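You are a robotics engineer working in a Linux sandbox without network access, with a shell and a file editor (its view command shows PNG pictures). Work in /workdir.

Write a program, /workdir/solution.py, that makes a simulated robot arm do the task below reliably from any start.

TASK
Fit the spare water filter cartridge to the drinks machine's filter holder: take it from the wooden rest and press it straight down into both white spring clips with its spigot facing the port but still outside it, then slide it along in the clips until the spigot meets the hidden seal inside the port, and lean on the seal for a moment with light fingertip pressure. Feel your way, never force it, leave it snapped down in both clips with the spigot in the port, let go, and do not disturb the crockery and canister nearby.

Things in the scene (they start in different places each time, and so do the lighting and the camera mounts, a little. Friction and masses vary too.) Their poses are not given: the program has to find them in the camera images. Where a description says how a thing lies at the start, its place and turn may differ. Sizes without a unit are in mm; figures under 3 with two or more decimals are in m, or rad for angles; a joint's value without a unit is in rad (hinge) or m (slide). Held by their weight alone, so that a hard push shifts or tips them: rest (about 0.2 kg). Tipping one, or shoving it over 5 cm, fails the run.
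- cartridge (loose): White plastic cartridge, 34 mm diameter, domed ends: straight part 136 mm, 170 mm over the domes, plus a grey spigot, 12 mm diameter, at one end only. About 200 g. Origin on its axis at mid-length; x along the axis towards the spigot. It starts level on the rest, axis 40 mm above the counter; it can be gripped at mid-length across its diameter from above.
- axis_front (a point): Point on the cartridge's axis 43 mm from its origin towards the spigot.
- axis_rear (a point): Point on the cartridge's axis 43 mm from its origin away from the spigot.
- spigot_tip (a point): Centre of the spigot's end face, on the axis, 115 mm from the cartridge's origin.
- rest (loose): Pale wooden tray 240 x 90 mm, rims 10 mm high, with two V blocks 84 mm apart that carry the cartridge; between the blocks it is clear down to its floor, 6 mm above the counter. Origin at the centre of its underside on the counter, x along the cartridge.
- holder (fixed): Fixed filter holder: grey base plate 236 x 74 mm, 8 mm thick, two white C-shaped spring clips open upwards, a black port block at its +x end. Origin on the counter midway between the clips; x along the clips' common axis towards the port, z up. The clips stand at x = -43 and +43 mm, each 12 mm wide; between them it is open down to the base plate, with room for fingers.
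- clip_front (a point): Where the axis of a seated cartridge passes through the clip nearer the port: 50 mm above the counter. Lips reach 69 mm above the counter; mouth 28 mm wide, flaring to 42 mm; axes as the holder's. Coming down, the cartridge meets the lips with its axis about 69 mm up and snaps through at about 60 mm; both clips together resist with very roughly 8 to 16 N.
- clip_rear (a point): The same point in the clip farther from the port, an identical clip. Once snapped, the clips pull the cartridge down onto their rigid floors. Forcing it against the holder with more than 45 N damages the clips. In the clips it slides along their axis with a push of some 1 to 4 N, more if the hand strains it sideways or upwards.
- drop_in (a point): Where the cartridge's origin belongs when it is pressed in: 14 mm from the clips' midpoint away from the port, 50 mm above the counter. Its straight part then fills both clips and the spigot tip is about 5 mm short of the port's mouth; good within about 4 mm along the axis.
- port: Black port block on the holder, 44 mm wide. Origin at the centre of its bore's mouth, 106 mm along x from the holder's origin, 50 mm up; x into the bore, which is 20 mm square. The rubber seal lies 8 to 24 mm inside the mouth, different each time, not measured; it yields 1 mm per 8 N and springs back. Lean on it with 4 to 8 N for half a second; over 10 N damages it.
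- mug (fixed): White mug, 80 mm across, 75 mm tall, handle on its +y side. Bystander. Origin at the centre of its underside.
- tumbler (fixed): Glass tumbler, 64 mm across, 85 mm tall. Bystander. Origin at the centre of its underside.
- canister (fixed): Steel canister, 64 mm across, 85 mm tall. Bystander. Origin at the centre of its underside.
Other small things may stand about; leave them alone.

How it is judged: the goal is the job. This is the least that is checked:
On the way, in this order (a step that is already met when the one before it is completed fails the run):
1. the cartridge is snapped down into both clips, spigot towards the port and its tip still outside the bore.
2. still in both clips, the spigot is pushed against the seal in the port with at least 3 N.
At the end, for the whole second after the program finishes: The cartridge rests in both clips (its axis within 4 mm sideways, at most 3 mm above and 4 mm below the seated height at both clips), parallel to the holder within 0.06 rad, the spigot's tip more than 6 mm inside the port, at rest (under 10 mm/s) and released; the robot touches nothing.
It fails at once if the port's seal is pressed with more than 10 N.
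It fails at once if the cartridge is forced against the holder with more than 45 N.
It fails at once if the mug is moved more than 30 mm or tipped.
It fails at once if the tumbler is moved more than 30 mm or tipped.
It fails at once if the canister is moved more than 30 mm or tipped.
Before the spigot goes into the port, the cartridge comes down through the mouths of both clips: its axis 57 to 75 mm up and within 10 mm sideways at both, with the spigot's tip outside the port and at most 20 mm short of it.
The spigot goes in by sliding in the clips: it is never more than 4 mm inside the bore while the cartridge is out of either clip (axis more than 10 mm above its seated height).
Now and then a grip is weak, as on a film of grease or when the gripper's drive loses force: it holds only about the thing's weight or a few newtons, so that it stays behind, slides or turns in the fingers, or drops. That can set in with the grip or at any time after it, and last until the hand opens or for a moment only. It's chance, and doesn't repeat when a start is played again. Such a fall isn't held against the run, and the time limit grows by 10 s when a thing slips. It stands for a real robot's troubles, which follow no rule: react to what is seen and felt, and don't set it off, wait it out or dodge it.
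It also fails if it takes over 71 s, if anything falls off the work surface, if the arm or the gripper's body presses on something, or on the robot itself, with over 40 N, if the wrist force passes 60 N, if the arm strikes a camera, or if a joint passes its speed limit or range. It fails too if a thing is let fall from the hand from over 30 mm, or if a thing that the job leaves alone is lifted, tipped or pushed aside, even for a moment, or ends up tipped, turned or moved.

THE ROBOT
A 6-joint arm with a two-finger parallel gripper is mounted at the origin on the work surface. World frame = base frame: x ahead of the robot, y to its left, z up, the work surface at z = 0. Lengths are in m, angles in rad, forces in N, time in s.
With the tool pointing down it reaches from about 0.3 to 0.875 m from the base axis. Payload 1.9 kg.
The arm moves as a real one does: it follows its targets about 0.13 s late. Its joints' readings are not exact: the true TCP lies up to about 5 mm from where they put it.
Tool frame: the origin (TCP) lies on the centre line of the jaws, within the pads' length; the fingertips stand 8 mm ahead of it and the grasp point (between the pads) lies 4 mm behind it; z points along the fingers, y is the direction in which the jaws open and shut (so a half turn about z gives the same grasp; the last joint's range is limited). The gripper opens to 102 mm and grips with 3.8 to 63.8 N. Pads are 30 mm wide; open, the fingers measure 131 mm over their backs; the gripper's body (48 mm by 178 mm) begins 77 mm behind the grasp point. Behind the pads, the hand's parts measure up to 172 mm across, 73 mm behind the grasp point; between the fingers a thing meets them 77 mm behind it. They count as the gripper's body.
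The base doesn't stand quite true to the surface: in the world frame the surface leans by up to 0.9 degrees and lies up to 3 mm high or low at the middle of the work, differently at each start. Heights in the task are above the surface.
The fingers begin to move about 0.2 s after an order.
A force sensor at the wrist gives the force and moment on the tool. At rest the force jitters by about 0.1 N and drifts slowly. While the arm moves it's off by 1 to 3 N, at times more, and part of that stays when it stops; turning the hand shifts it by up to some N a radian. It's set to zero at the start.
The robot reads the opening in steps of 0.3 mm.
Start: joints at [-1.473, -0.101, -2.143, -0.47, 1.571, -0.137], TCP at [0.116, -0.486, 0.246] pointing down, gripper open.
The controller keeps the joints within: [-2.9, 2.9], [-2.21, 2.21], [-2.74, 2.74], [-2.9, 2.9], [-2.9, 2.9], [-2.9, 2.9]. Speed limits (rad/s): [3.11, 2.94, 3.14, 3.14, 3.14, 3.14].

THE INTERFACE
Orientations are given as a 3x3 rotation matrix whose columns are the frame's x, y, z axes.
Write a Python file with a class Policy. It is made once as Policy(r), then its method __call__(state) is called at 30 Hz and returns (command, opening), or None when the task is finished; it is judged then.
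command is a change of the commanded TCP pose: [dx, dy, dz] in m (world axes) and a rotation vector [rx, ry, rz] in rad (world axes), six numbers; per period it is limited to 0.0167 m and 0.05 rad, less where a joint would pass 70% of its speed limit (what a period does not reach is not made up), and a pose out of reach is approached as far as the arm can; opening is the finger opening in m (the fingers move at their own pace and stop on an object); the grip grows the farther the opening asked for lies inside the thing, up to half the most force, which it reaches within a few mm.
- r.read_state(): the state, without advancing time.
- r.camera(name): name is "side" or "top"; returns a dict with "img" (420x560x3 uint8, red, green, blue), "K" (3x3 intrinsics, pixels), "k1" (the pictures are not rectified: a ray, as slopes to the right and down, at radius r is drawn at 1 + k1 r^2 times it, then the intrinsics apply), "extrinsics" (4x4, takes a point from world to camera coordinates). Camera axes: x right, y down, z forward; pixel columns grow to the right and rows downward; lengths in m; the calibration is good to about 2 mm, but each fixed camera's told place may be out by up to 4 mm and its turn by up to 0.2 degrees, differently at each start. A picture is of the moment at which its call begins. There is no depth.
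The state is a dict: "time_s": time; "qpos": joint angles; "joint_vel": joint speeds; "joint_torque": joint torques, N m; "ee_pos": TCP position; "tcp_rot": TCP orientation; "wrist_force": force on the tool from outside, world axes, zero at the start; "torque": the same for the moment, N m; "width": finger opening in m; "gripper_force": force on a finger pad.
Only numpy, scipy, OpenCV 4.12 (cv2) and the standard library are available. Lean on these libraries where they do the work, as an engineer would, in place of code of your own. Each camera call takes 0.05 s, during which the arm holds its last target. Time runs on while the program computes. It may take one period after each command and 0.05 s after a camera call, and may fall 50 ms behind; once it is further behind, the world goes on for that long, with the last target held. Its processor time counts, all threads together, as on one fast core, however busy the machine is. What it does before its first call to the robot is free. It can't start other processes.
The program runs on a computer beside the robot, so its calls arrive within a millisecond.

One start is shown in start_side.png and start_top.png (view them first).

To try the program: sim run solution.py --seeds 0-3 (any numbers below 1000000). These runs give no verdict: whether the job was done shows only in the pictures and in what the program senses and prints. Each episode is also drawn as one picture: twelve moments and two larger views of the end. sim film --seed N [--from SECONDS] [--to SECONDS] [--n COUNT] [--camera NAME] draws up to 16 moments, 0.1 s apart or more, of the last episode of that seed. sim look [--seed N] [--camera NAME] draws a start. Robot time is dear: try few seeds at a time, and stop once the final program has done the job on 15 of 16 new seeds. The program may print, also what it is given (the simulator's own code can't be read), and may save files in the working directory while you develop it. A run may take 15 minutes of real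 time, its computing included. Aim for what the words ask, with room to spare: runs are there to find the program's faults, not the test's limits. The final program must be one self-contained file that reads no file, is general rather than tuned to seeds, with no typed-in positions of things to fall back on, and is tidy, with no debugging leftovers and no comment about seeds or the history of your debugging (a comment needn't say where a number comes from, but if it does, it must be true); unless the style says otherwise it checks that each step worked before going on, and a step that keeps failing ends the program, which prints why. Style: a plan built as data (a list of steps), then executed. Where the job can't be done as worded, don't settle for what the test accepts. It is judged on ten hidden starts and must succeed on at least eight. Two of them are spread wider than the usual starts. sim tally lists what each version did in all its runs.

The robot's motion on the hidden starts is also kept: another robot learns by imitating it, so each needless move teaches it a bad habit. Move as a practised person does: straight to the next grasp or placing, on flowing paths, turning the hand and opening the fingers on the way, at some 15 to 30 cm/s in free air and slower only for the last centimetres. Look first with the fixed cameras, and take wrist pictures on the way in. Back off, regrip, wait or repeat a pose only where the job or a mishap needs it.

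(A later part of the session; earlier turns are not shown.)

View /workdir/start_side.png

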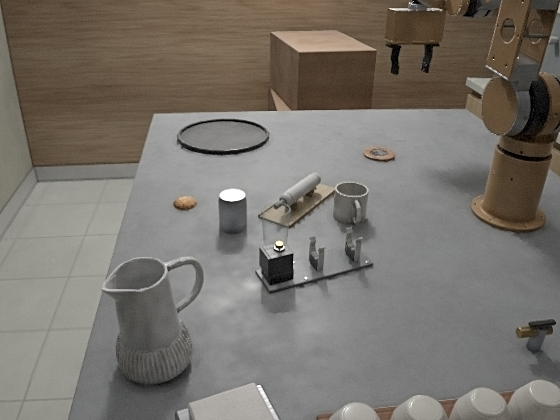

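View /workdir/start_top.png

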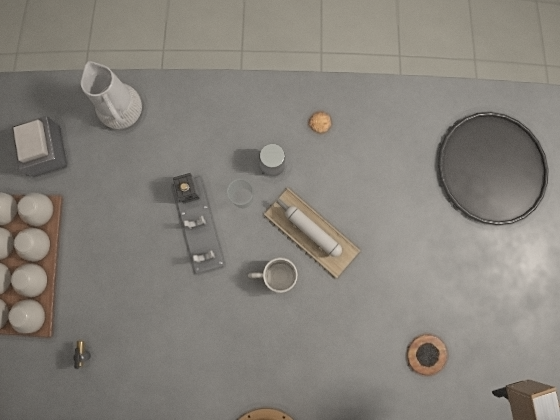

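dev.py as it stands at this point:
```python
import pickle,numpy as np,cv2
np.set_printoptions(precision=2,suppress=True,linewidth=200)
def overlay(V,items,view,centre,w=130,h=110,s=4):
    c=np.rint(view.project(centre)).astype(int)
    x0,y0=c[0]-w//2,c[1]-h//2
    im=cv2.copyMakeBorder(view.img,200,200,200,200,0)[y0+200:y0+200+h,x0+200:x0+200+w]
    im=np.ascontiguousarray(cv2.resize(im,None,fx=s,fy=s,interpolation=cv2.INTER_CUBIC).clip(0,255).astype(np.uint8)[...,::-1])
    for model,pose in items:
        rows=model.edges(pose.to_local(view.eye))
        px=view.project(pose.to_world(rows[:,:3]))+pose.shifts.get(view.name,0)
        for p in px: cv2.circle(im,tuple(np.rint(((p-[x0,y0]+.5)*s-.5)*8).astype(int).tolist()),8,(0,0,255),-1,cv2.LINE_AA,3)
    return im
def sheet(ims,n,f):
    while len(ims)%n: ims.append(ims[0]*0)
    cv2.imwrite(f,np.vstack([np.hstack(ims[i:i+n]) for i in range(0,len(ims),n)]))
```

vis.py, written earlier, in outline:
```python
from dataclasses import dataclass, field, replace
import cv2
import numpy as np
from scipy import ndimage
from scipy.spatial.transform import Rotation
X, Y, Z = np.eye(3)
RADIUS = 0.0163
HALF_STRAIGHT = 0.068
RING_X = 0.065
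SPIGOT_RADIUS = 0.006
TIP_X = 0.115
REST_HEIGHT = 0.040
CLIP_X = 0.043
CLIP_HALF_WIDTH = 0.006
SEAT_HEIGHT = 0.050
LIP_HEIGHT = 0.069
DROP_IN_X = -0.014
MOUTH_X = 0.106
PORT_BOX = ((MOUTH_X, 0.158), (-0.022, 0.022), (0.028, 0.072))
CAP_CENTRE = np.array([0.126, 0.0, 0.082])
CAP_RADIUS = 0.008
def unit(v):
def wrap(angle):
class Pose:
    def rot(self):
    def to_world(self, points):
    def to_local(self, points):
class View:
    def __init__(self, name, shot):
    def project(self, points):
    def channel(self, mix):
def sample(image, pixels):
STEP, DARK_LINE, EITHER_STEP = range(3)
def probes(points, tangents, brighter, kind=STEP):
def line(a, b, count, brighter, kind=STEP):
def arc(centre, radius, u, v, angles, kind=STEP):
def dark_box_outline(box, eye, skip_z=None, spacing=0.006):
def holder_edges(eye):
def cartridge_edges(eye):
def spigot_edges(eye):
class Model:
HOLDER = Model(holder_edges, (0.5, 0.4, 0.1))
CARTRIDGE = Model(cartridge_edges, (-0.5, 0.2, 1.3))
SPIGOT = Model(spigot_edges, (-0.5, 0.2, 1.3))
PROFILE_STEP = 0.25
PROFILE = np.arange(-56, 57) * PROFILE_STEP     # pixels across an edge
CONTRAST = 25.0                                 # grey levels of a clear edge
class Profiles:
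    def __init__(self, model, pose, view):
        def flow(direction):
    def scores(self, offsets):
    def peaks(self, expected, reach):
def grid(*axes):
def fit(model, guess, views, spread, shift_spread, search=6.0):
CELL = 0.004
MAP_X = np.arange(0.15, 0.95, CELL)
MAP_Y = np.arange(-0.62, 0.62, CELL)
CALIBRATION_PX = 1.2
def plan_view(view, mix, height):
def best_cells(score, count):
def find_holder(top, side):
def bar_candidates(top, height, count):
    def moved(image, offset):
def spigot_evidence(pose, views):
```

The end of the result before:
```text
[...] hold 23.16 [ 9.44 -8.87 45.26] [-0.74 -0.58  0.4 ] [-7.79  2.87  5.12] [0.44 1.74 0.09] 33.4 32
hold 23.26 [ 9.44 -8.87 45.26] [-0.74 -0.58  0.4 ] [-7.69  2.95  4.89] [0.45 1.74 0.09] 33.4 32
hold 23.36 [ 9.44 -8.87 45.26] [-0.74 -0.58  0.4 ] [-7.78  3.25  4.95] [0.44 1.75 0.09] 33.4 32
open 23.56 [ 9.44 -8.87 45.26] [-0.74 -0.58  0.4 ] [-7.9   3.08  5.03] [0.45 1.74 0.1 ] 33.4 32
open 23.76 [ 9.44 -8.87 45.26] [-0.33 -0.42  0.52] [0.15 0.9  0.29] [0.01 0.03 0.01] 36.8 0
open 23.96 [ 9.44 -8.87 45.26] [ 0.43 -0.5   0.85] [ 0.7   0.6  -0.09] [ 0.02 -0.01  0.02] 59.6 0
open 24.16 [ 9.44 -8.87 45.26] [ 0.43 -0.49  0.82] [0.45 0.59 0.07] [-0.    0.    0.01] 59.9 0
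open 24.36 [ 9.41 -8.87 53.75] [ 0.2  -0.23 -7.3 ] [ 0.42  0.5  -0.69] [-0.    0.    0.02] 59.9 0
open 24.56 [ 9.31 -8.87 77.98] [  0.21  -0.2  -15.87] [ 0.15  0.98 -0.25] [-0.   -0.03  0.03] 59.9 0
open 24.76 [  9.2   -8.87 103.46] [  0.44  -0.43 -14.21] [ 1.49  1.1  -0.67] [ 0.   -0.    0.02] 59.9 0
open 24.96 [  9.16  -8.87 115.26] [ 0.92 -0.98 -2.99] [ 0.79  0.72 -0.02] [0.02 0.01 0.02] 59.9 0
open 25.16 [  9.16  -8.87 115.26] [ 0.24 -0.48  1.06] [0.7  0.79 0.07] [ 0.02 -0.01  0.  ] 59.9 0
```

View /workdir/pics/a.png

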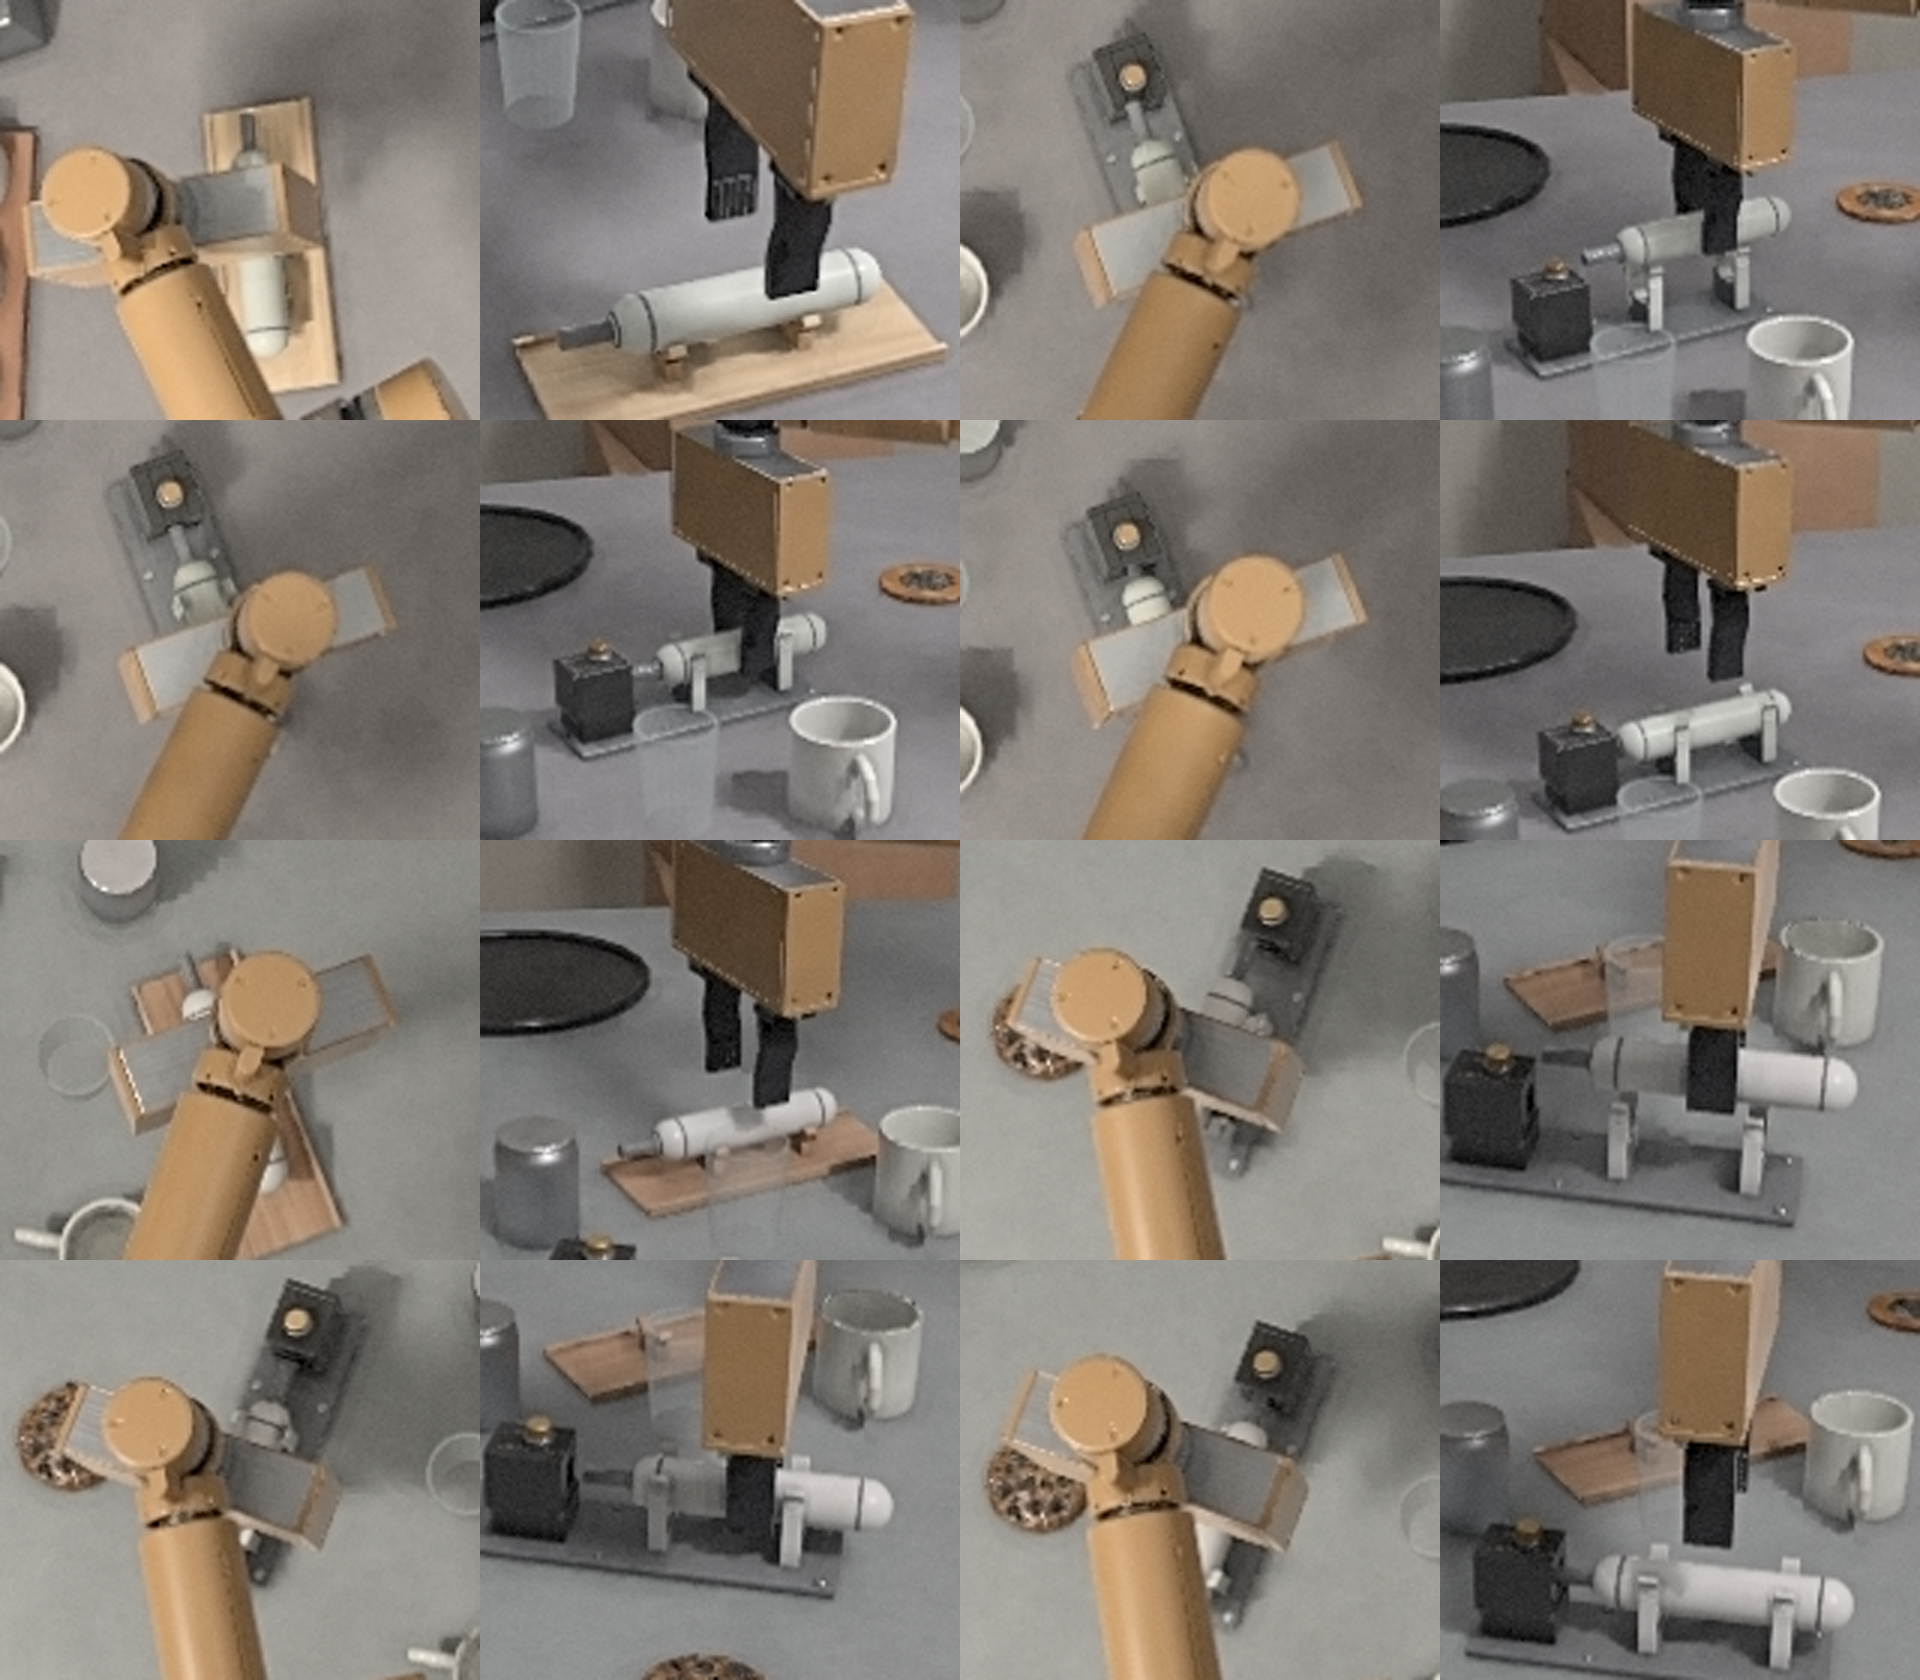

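```bash
cd /workdir; grep -v -E '^(app|down|carry)' ex_543.txt; cat > t4.py <<'E'
from dev import *
import vis as V,glob
ims=[]
for fn in sorted(glob.glob('data/ex_*')):
    log,shots,h,c=pickle.load(open(fn,'rb'));h=V.Pose(**h);c=V.Pose(**c)
    for tag,st,a,b in shots:
        if tag in('above','grip','end'):
          R=st['tcp_rot'];p=V.Pose(st['ee_pos'],np.arctan2(R[1,0],R[0,0]));w=st['width']/2
          def e(eye):
              return np.vstack([V.grid([-.015,.015],[-w,w,w+.008,-w-.008],[-.008]),V.grid([-.024,.024],[-.089,.089],[.081,.17]),V.grid([0],[0],np.arange(.3,.42,.02))])
          for n,s in(('top',a),('side',b)): ims.append(overlay(V,[(V.Model(e,0),p)],V.View(n,s),st['ee_pos']+[0,0,0.07 if n=='side' else .15],140,140,5))
sheet(ims[:6],3,'pics/a.png');sheet(ims[6:],3,'pics/b.png')
E
python3 t4.py
```

View /workdir/pics/a.png

View /workdir/pics/b.png

```text
 0.25 [-180.83 -771.82  243.89] [ 0.01 -0.    0.01] [-0.02 -0.18 -0.01] [ 0.01  0.   -0.01] 102.0 0
close 5.65 [ 0.  0. -4.] [ 0.04 -0.08  0.33] [-1.3  -0.07 -0.05] [-0.01  0.03  0.02] 66.1 0
close 5.75 [ 0.  0. -4.] [ 0.06 -0.1   0.36] [-1.18 -0.26 -0.29] [-0.    0.05  0.01] 66.1 0
close 5.85 [ 0.  0. -4.] [ 0.08 -0.12  0.37] [-1.15 -0.25 -0.24] [-0.01  0.02 -0.  ] 47.4 0
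close 5.95 [ 0.  0. -4.] [ 0.29 -0.2   0.54] [-1.06 -0.65 -0.19] [-0.06  0.04  0.02] 33.4 32
close 6.05 [ 0.  0. -4.] [ 0.29 -0.2   0.54] [-1.21 -0.61 -0.07] [-0.04  0.04  0.03] 33.4 32
close 6.15 [ 0.  0. -4.] [ 0.29 -0.2   0.54] [-1.03 -0.65 -0.23] [-0.03  0.03  0.03] 33.4 32
close 6.25 [ 0.  0. -4.] [ 0.29 -0.2   0.54] [-1.13 -0.47 -0.12] [-0.02  0.03  0.02] 33.4 32
close 6.35 [ 0.  0. -4.] [ 0.29 -0.2   0.54] [-1.07 -0.47 -0.03] [-0.05  0.04  0.  ] 33.4 32
close 6.45 [ 0.  0. -4.] [ 0.29 -0.2   0.54] [-1.16 -0.47 -0.16] [-0.05  0.03  0.03] 33.4 32
close 6.55 [ 0.  0. -4.] [ 0.29 -0.2   0.54] [-1.09 -0.58 -0.13] [-0.04  0.04  0.03] 33.4 32
lift 6.72 [ 0.    0.   -2.58] [ 0.29 -0.2  -0.88] [-1.34 -0.54  0.32] [-0.03  0.04  0.03] 33.4 32
lift 6.88 [-0.01  0.   11.25] [ -0.71   0.66 -12.76] [-0.91 -0.05 -2.93] [0.01 0.02 0.01] 33.4 32
lift 7.05 [-0.02  0.   34.68] [ -0.19   0.22 -18.53] [-1.23 -0.65 -2.06] [-0.02  0.02  0.  ] 33.4 32
lift 7.22 [-0.03  0.   61.32] [ -0.42   0.41 -20.3 ] [-1.21  0.45 -2.66] [0.   0.04 0.03] 33.4 32
lift 7.38 [-0.04  0.   84.75] [ -0.01   0.07 -16.76] [-1.   -0.22 -2.  ] [-0.02  0.01  0.01] 33.4 32
lift 7.55 [-0.05  0.   98.58] [ 0.27 -0.18 -8.44] [-0.67  0.03 -1.96] [-0.    0.02  0.01] 33.4 32
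lift 7.72 [ -0.05   0.   100.  ] [ 0.45 -0.38  0.65] [-0.76 -0.04 -1.8 ] [-0.01  0.02  0.  ] 33.4 32
lift 7.88 [ -0.05   0.   100.  ] [-0.3   0.22 -0.36] [-1.01 -0.29 -2.18] [ 0.01  0.01 -0.  ] 33.4 32
press 11.35 [-14.   -0.   84.2] [ 0.21 -0.13  1.19] [-1.02 -0.49 -2.73] [-0.02  0.02  0.01] 33.4 32
press 11.45 [-13.99  -0.01  83.  ] [0.51 0.12 2.58] [-0.85 -0.42 -2.5 ] [-0.01  0.    0.01] 33.4 32
press 11.55 [-13.99  -0.01  81.8 ] [0.45 0.09 2.6 ] [-0.72 -0.12 -2.33] [0.01 0.03 0.03] 33.4 32
press 11.65 [-13.98  -0.    80.6 ] [ 0.15 -0.1   1.95] [-0.75 -0.26 -1.97] [-0.01  0.02  0.01] 33.4 32
press 11.75 [-13.98   0.    79.4 ] [ 0.05 -0.16  1.66] [-0.37 -0.68 -2.25] [-0.01  0.01 -0.01] 33.4 32
press 11.85 [-13.98  -0.    78.2 ] [ 0.07 -0.15  1.65] [-0.6  -0.55 -2.27] [ 0.    0.   -0.02] 33.4 32
press 11.95 [-13.97  -0.    77.  ] [ 0.09 -0.14  1.68] [-0.07 -0.24 -2.58] [0.02 0.01 0.01] 33.4 32
press 12.05 [-13.97   0.    75.8 ] [ 0.08 -0.15  1.67] [-0.72 -0.4  -2.66] [-0.01  0.02  0.  ] 33.4 32
press 12.15 [-13.96   0.    74.6 ] [ 0.08 -0.15  1.66] [-0.31 -0.3  -2.37] [-0.01  0.    0.01] 33.4 32
press 12.25 [-13.96   0.01  73.4 ] [ 0.07 -0.16  1.65] [-0.79 -0.01 -2.27] [-0.01  0.03  0.  ] 33.4 32
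press 12.35 [-13.96   0.02  72.2 ] [ 0.08 -0.17  1.65] [-0.82 -0.04 -2.24] [ 0.01  0.02 -0.01] 33.4 32
press 12.45 [-13.95   0.03  71.  ] [ 0.08 -0.17  1.65] [-1.08 -0.36 -2.12] [-0.01  0.02  0.02] 33.4 32
press 12.55 [-13.95   0.03  69.8 ] [ 0.09 -0.18  1.65] [-0.68 -0.38 -1.76] [-0.04 -0.   -0.02] 33.4 32
press 12.65 [-13.94   0.01  68.6 ] [ 0.33 -0.13  1.89] [-0.96 -2.66  1.28] [-0.49  0.04 -0.02] 33.4 32
press 12.75 [-13.94  -0.08  67.4 ] [ 0.74 -0.01  2.36] [-1.8  -5.22  5.58] [-0.94  0.14 -0.04] 33.7 32
press 12.85 [-13.93  -0.24  66.2 ] [1.13 0.12 2.79] [-1.74 -7.24  7.95] [-1.35  0.1  -0.06] 33.7 32
press 12.95 [-13.93  -0.47  65.  ] [1.44 0.21 3.12] [-1.19 -9.4   9.46] [-1.72 -0.04 -0.1 ] 33.7 32
press 13.05 [-13.93  -0.75  63.8 ] [1.58 0.2  3.25] [ -0.63 -10.76   9.81] [-2.01 -0.12 -0.11] 33.7 32
press 13.15 [-13.92  -1.06  62.6 ] [ 1.57 -0.08  3.07] [ -0.12 -11.5    8.61] [-2.17 -0.21 -0.15] 33.7 32
press 13.25 [-13.92  -1.4   61.4 ] [ 1.37 -0.41  2.68] [ -0.37 -12.06   6.96] [-2.27 -0.22 -0.18] 33.7 32
press 13.35 [-13.91  -1.76  60.2 ] [ 1.06 -0.67  2.23] [ -0.27 -12.19   5.6 ] [-2.29 -0.22 -0.19] 33.7 32
press 13.45 [-13.91  -2.09  59.  ] [ 0.9  -0.68  2.07] [ -1.34 -10.21   5.75] [-1.97 -0.09 -0.17] 33.7 32
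press 13.55 [-13.91  -2.37  57.8 ] [ 0.91 -0.52  2.18] [-1.   -9.34  5.26] [-1.79 -0.11 -0.16] 33.7 32
press 13.65 [-13.9   -2.64  56.6 ] [ 0.86 -0.37  2.23] [-0.59 -8.91  4.41] [-1.65 -0.17 -0.17] 33.7 32
press 13.75 [-13.9   -2.88  55.4 ] [ 0.71 -0.27  2.16] [-0.19 -7.72  3.62] [-1.45 -0.2  -0.15] 33.7 32
press 13.85 [-13.89  -3.09  54.2 ] [ 0.48 -0.2   1.99] [-0.21 -6.7   2.45] [-1.24 -0.18 -0.14] 33.7 32
press 13.95 [-13.89  -3.27  53.  ] [ 0.17 -0.17  1.74] [-0.72 -5.83  0.83] [-1.05 -0.15 -0.13] 33.7 32
press 14.05 [-13.88  -3.42  51.8 ] [-0.19 -0.16  1.44] [-0.42 -4.58 -0.94] [-0.88 -0.14 -0.11] 33.7 32
press 14.15 [-13.88  -3.54  50.6 ] [-0.53 -0.08  1.17] [-0.7  -4.   -2.25] [-0.8  -0.03 -0.11] 33.4 32
press 14.25 [-13.88  -3.65  49.4 ] [-0.64 -0.05  1.06] [-0.85 -3.8  -2.88] [-0.68  0.04 -0.1 ] 33.4 32
press 14.35 [-13.87  -3.75  48.2 ] [-0.54 -0.    1.16] [-0.95 -3.43 -3.29] [-0.6   0.09 -0.1 ] 33.4 32
press 14.45 [-13.87  -3.83  47.  ] [-0.33  0.05  1.36] [-0.94 -3.21 -3.24] [-0.53  0.06 -0.09] 33.4 32
press 14.55 [-13.86  -3.91  45.8 ] [-0.14  0.12  1.58] [-0.86 -2.59 -2.76] [-0.42  0.05 -0.05] 33.4 32
press 14.65 [-13.86  -3.98  44.6 ] [0.3  0.46 2.23] [-3.91 -4.05  6.68] [-0.72  0.71 -0.06] 33.4 32
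relax 14.75 [-13.86  -4.1   44.92] [0.88 0.9  1.83] [-6.5  -5.52 14.57] [-1.04  1.27 -0.07] 33.7 32
relax 14.95 [-13.86  -4.38  45.79] [0.99 1.21 0.99] [-5.06 -3.66  8.3 ] [-0.66  1.04 -0.08] 33.4 32
relax 15.15 [-13.86  -4.47  46.09] [0.92 0.91 0.77] [-0.07 -1.06  2.22] [-0.1  -0.11 -0.06] 33.4 32
relax 15.35 [-13.87  -4.48  46.26] [0.66 0.46 0.61] [ 0.66 -0.44  2.71] [ 0.05 -0.17 -0.03] 33.4 32
relax 15.55 [-13.87  -4.47  46.46] [0.38 0.22 0.41] [0.69 0.01 2.66] [ 0.16 -0.21 -0.03] 33.4 32
relax 15.75 [-13.87  -4.41  46.67] [0.19 0.02 0.21] [1.01 0.8  2.46] [ 0.25 -0.23 -0.02] 33.4 32
relax 15.95 [-13.87  -4.32  46.84] [ 0.07 -0.16  0.04] [0.77 1.46 1.94] [ 0.35 -0.25 -0.02] 33.4 32
slide 16.32 [-13.03  -4.23  46.95] [-0.85 -0.32 -0.08] [0.13 1.61 2.78] [ 0.4  -0.18 -0.01] 33.4 32
slide 16.58 [-12.07  -4.19  47.09] [-1.2  -0.34 -0.18] [-1.92  0.86  0.31] [ 0.21  0.26 -0.  ] 33.4 32
slide 16.85 [-11.11  -4.14  47.1 ] [-0.72 -0.38 -0.18] [-1.66  0.89 -1.  ] [ 0.2   0.19 -0.02] 33.4 32
slide 17.12 [-10.15  -4.1   47.06] [-0.59 -0.37 -0.11] [-1.06  0.65 -2.1 ] [ 0.17  0.12 -0.01] 33.4 32
slide 17.38 [-9.19 -4.06 46.98] [-0.48 -0.32  0.02] [-0.75  0.02 -2.93] [ 0.09  0.07 -0.02] 33.4 32
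slide 17.65 [-8.23 -4.05 46.88] [-0.39 -0.26  0.14] [-1.06 -0.51 -3.44] [ 0.03  0.09 -0.03] 33.4 32
slide 17.92 [-7.27 -4.05 46.78] [-0.34 -0.21  0.2 ] [-1.23 -0.22 -2.73] [-0.01  0.09 -0.01] 33.4 32
slide 18.18 [-6.31 -4.04 46.71] [-0.31 -0.18  0.24] [-1.02 -0.45 -2.26] [-0.03  0.12 -0.01] 33.4 32
slide 18.45 [-5.35 -4.05 46.66] [-0.29 -0.14  0.27] [-1.29 -0.76 -1.36] [-0.03  0.14 -0.03] 33.4 32
slide 18.72 [-4.39 -4.06 46.64] [-0.28 -0.13  0.27] [-1.51 -0.58 -0.68] [-0.03  0.19 -0.01] 33.4 32
slide 18.98 [-3.43 -4.06 46.64] [-0.3  -0.1   0.26] [-1.33 -0.78 -0.3 ] [-0.05  0.23 -0.03] 33.4 32
slide 19.25 [-2.47 -4.07 46.67] [-0.32 -0.09  0.22] [-1.68 -0.45  0.27] [-0.04  0.24 -0.02] 33.4 32
slide 19.52 [-1.51 -4.08 46.7 ] [-0.35 -0.11  0.19] [-1.64 -0.43  0.48] [-0.02  0.27 -0.02] 33.4 32
slide 19.78 [-0.55 -4.07 46.74] [-0.38 -0.13  0.15] [-1.48 -0.09  0.56] [-0.01  0.23 -0.01] 33.4 32
slide 20.05 [ 0.41 -4.07 46.78] [-0.41 -0.15  0.11] [-1.75 -0.27  0.05] [ 0.    0.23 -0.01] 33.4 32
slide 20.32 [ 1.37 -4.06 46.81] [-0.43 -0.17  0.09] [-1.45 -0.26 -0.09] [ 0.01  0.23 -0.01] 33.4 32
slide 20.58 [ 2.33 -4.05 46.82] [-0.44 -0.18  0.08] [-1.2  -0.14 -0.67] [ 0.    0.17 -0.02] 33.4 32
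slide 20.85 [ 3.29 -4.05 46.81] [-0.43 -0.18  0.1 ] [-1.23 -0.42 -0.72] [-0.01  0.18 -0.02] 33.4 32
slide 21.12 [ 4.25 -4.04 46.79] [-0.42 -0.17  0.11] [-1.38 -0.19 -1.29] [-0.02  0.15 -0.02] 33.4 32
slide 21.38 [ 5.21 -4.04 46.77] [-0.4  -0.17  0.13] [-1.51 -0.28 -1.1 ] [-0.02  0.17 -0.02] 33.4 32
slide 21.65 [ 6.17 -4.04 46.79] [-0.58 -0.1   0.09] [-4.96 -1.07  1.91] [-0.23  0.88 -0.07] 33.4 32
hold 21.85 [ 6.65 -4.06 46.85] [-0.65 -0.   -0.  ] [-8.29 -2.26  5.06] [-0.46  1.57 -0.14] 33.4 32
hold 21.95 [ 6.65 -4.06 46.85] [-0.57  0.01 -0.01] [-9.32 -2.73  5.63] [-0.52  1.72 -0.18] 33.4 32
hold 22.05 [ 6.65 -4.06 46.85] [-0.57  0.01 -0.01] [-9.37 -2.7   5.83] [-0.53  1.74 -0.17] 33.4 32
hold 22.15 [ 6.65 -4.06 46.85] [-0.57  0.02 -0.01] [-9.53 -2.66  5.71] [-0.51  1.73 -0.17] 33.4 32
hold 22.25 [ 6.65 -4.06 46.85] [-0.57  0.01 -0.01] [-9.34 -2.81  5.65] [-0.51  1.73 -0.16] 33.4 32
hold 22.35 [ 6.65 -4.06 46.85] [-0.57  0.01 -0.01] [-9.4  -2.52  5.72] [-0.54  1.74 -0.18] 33.4 32
hold 22.45 [ 6.65 -4.06 46.85] [-0.57  0.01 -0.01] [-9.3  -2.7   5.79] [-0.54  1.74 -0.15] 33.4 32
hold 22.55 [ 6.65 -4.06 46.85] [-0.57  0.02 -0.01] [-9.36 -2.75  5.57] [-0.54  1.74 -0.17] 33.4 32
open 22.75 [ 6.65 -4.06 46.85] [-0.57  0.01 -0.01] [-9.25 -2.6   5.66] [-0.53  1.73 -0.15] 33.4 32
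open 22.95 [ 6.65 -4.06 46.85] [-0.34 -0.02  0.09] [-1.16 -0.3  -0.14] [-0.02  0.03  0.01] 36.8 0
open 23.15 [ 6.65 -4.06 46.85] [ 0.41 -0.09  0.35] [-0.66 -0.43 -0.07] [-0.02  0.01  0.01] 59.6 0
open 23.35 [ 6.65 -4.06 46.85] [ 0.4  -0.09  0.34] [-0.64 -0.41 -0.01] [-0.01  0.01 -0.  ] 59.9 0
open 23.55 [ 6.62 -4.06 55.34] [ 0.27 -0.23 -7.69] [-0.48 -0.35 -0.42] [-0.03  0.02  0.01] 59.9 0
open 23.75 [ 6.54 -4.06 79.57] [ -0.01  -0.41 -16.44] [-1.28 -0.08 -0.32] [-0.01  0.02  0.01] 59.9 0
open 23.95 [  6.45  -4.06 105.04] [  0.63  -0.03 -14.17] [ 0.08 -0.37 -0.32] [-0.    0.03  0.02] 59.9 0
open 24.15 [  6.41  -4.06 116.85] [ 1.09  0.27 -3.24] [-0.86 -0.09  0.81] [-0.01  0.02  0.01] 59.9 0
open 24.35 [  6.41  -4.06 116.85] [ 0.35 -0.16  0.57] [-0.41 -0.48  0.09] [-0.01  0.   -0.01] 59.9 0
```

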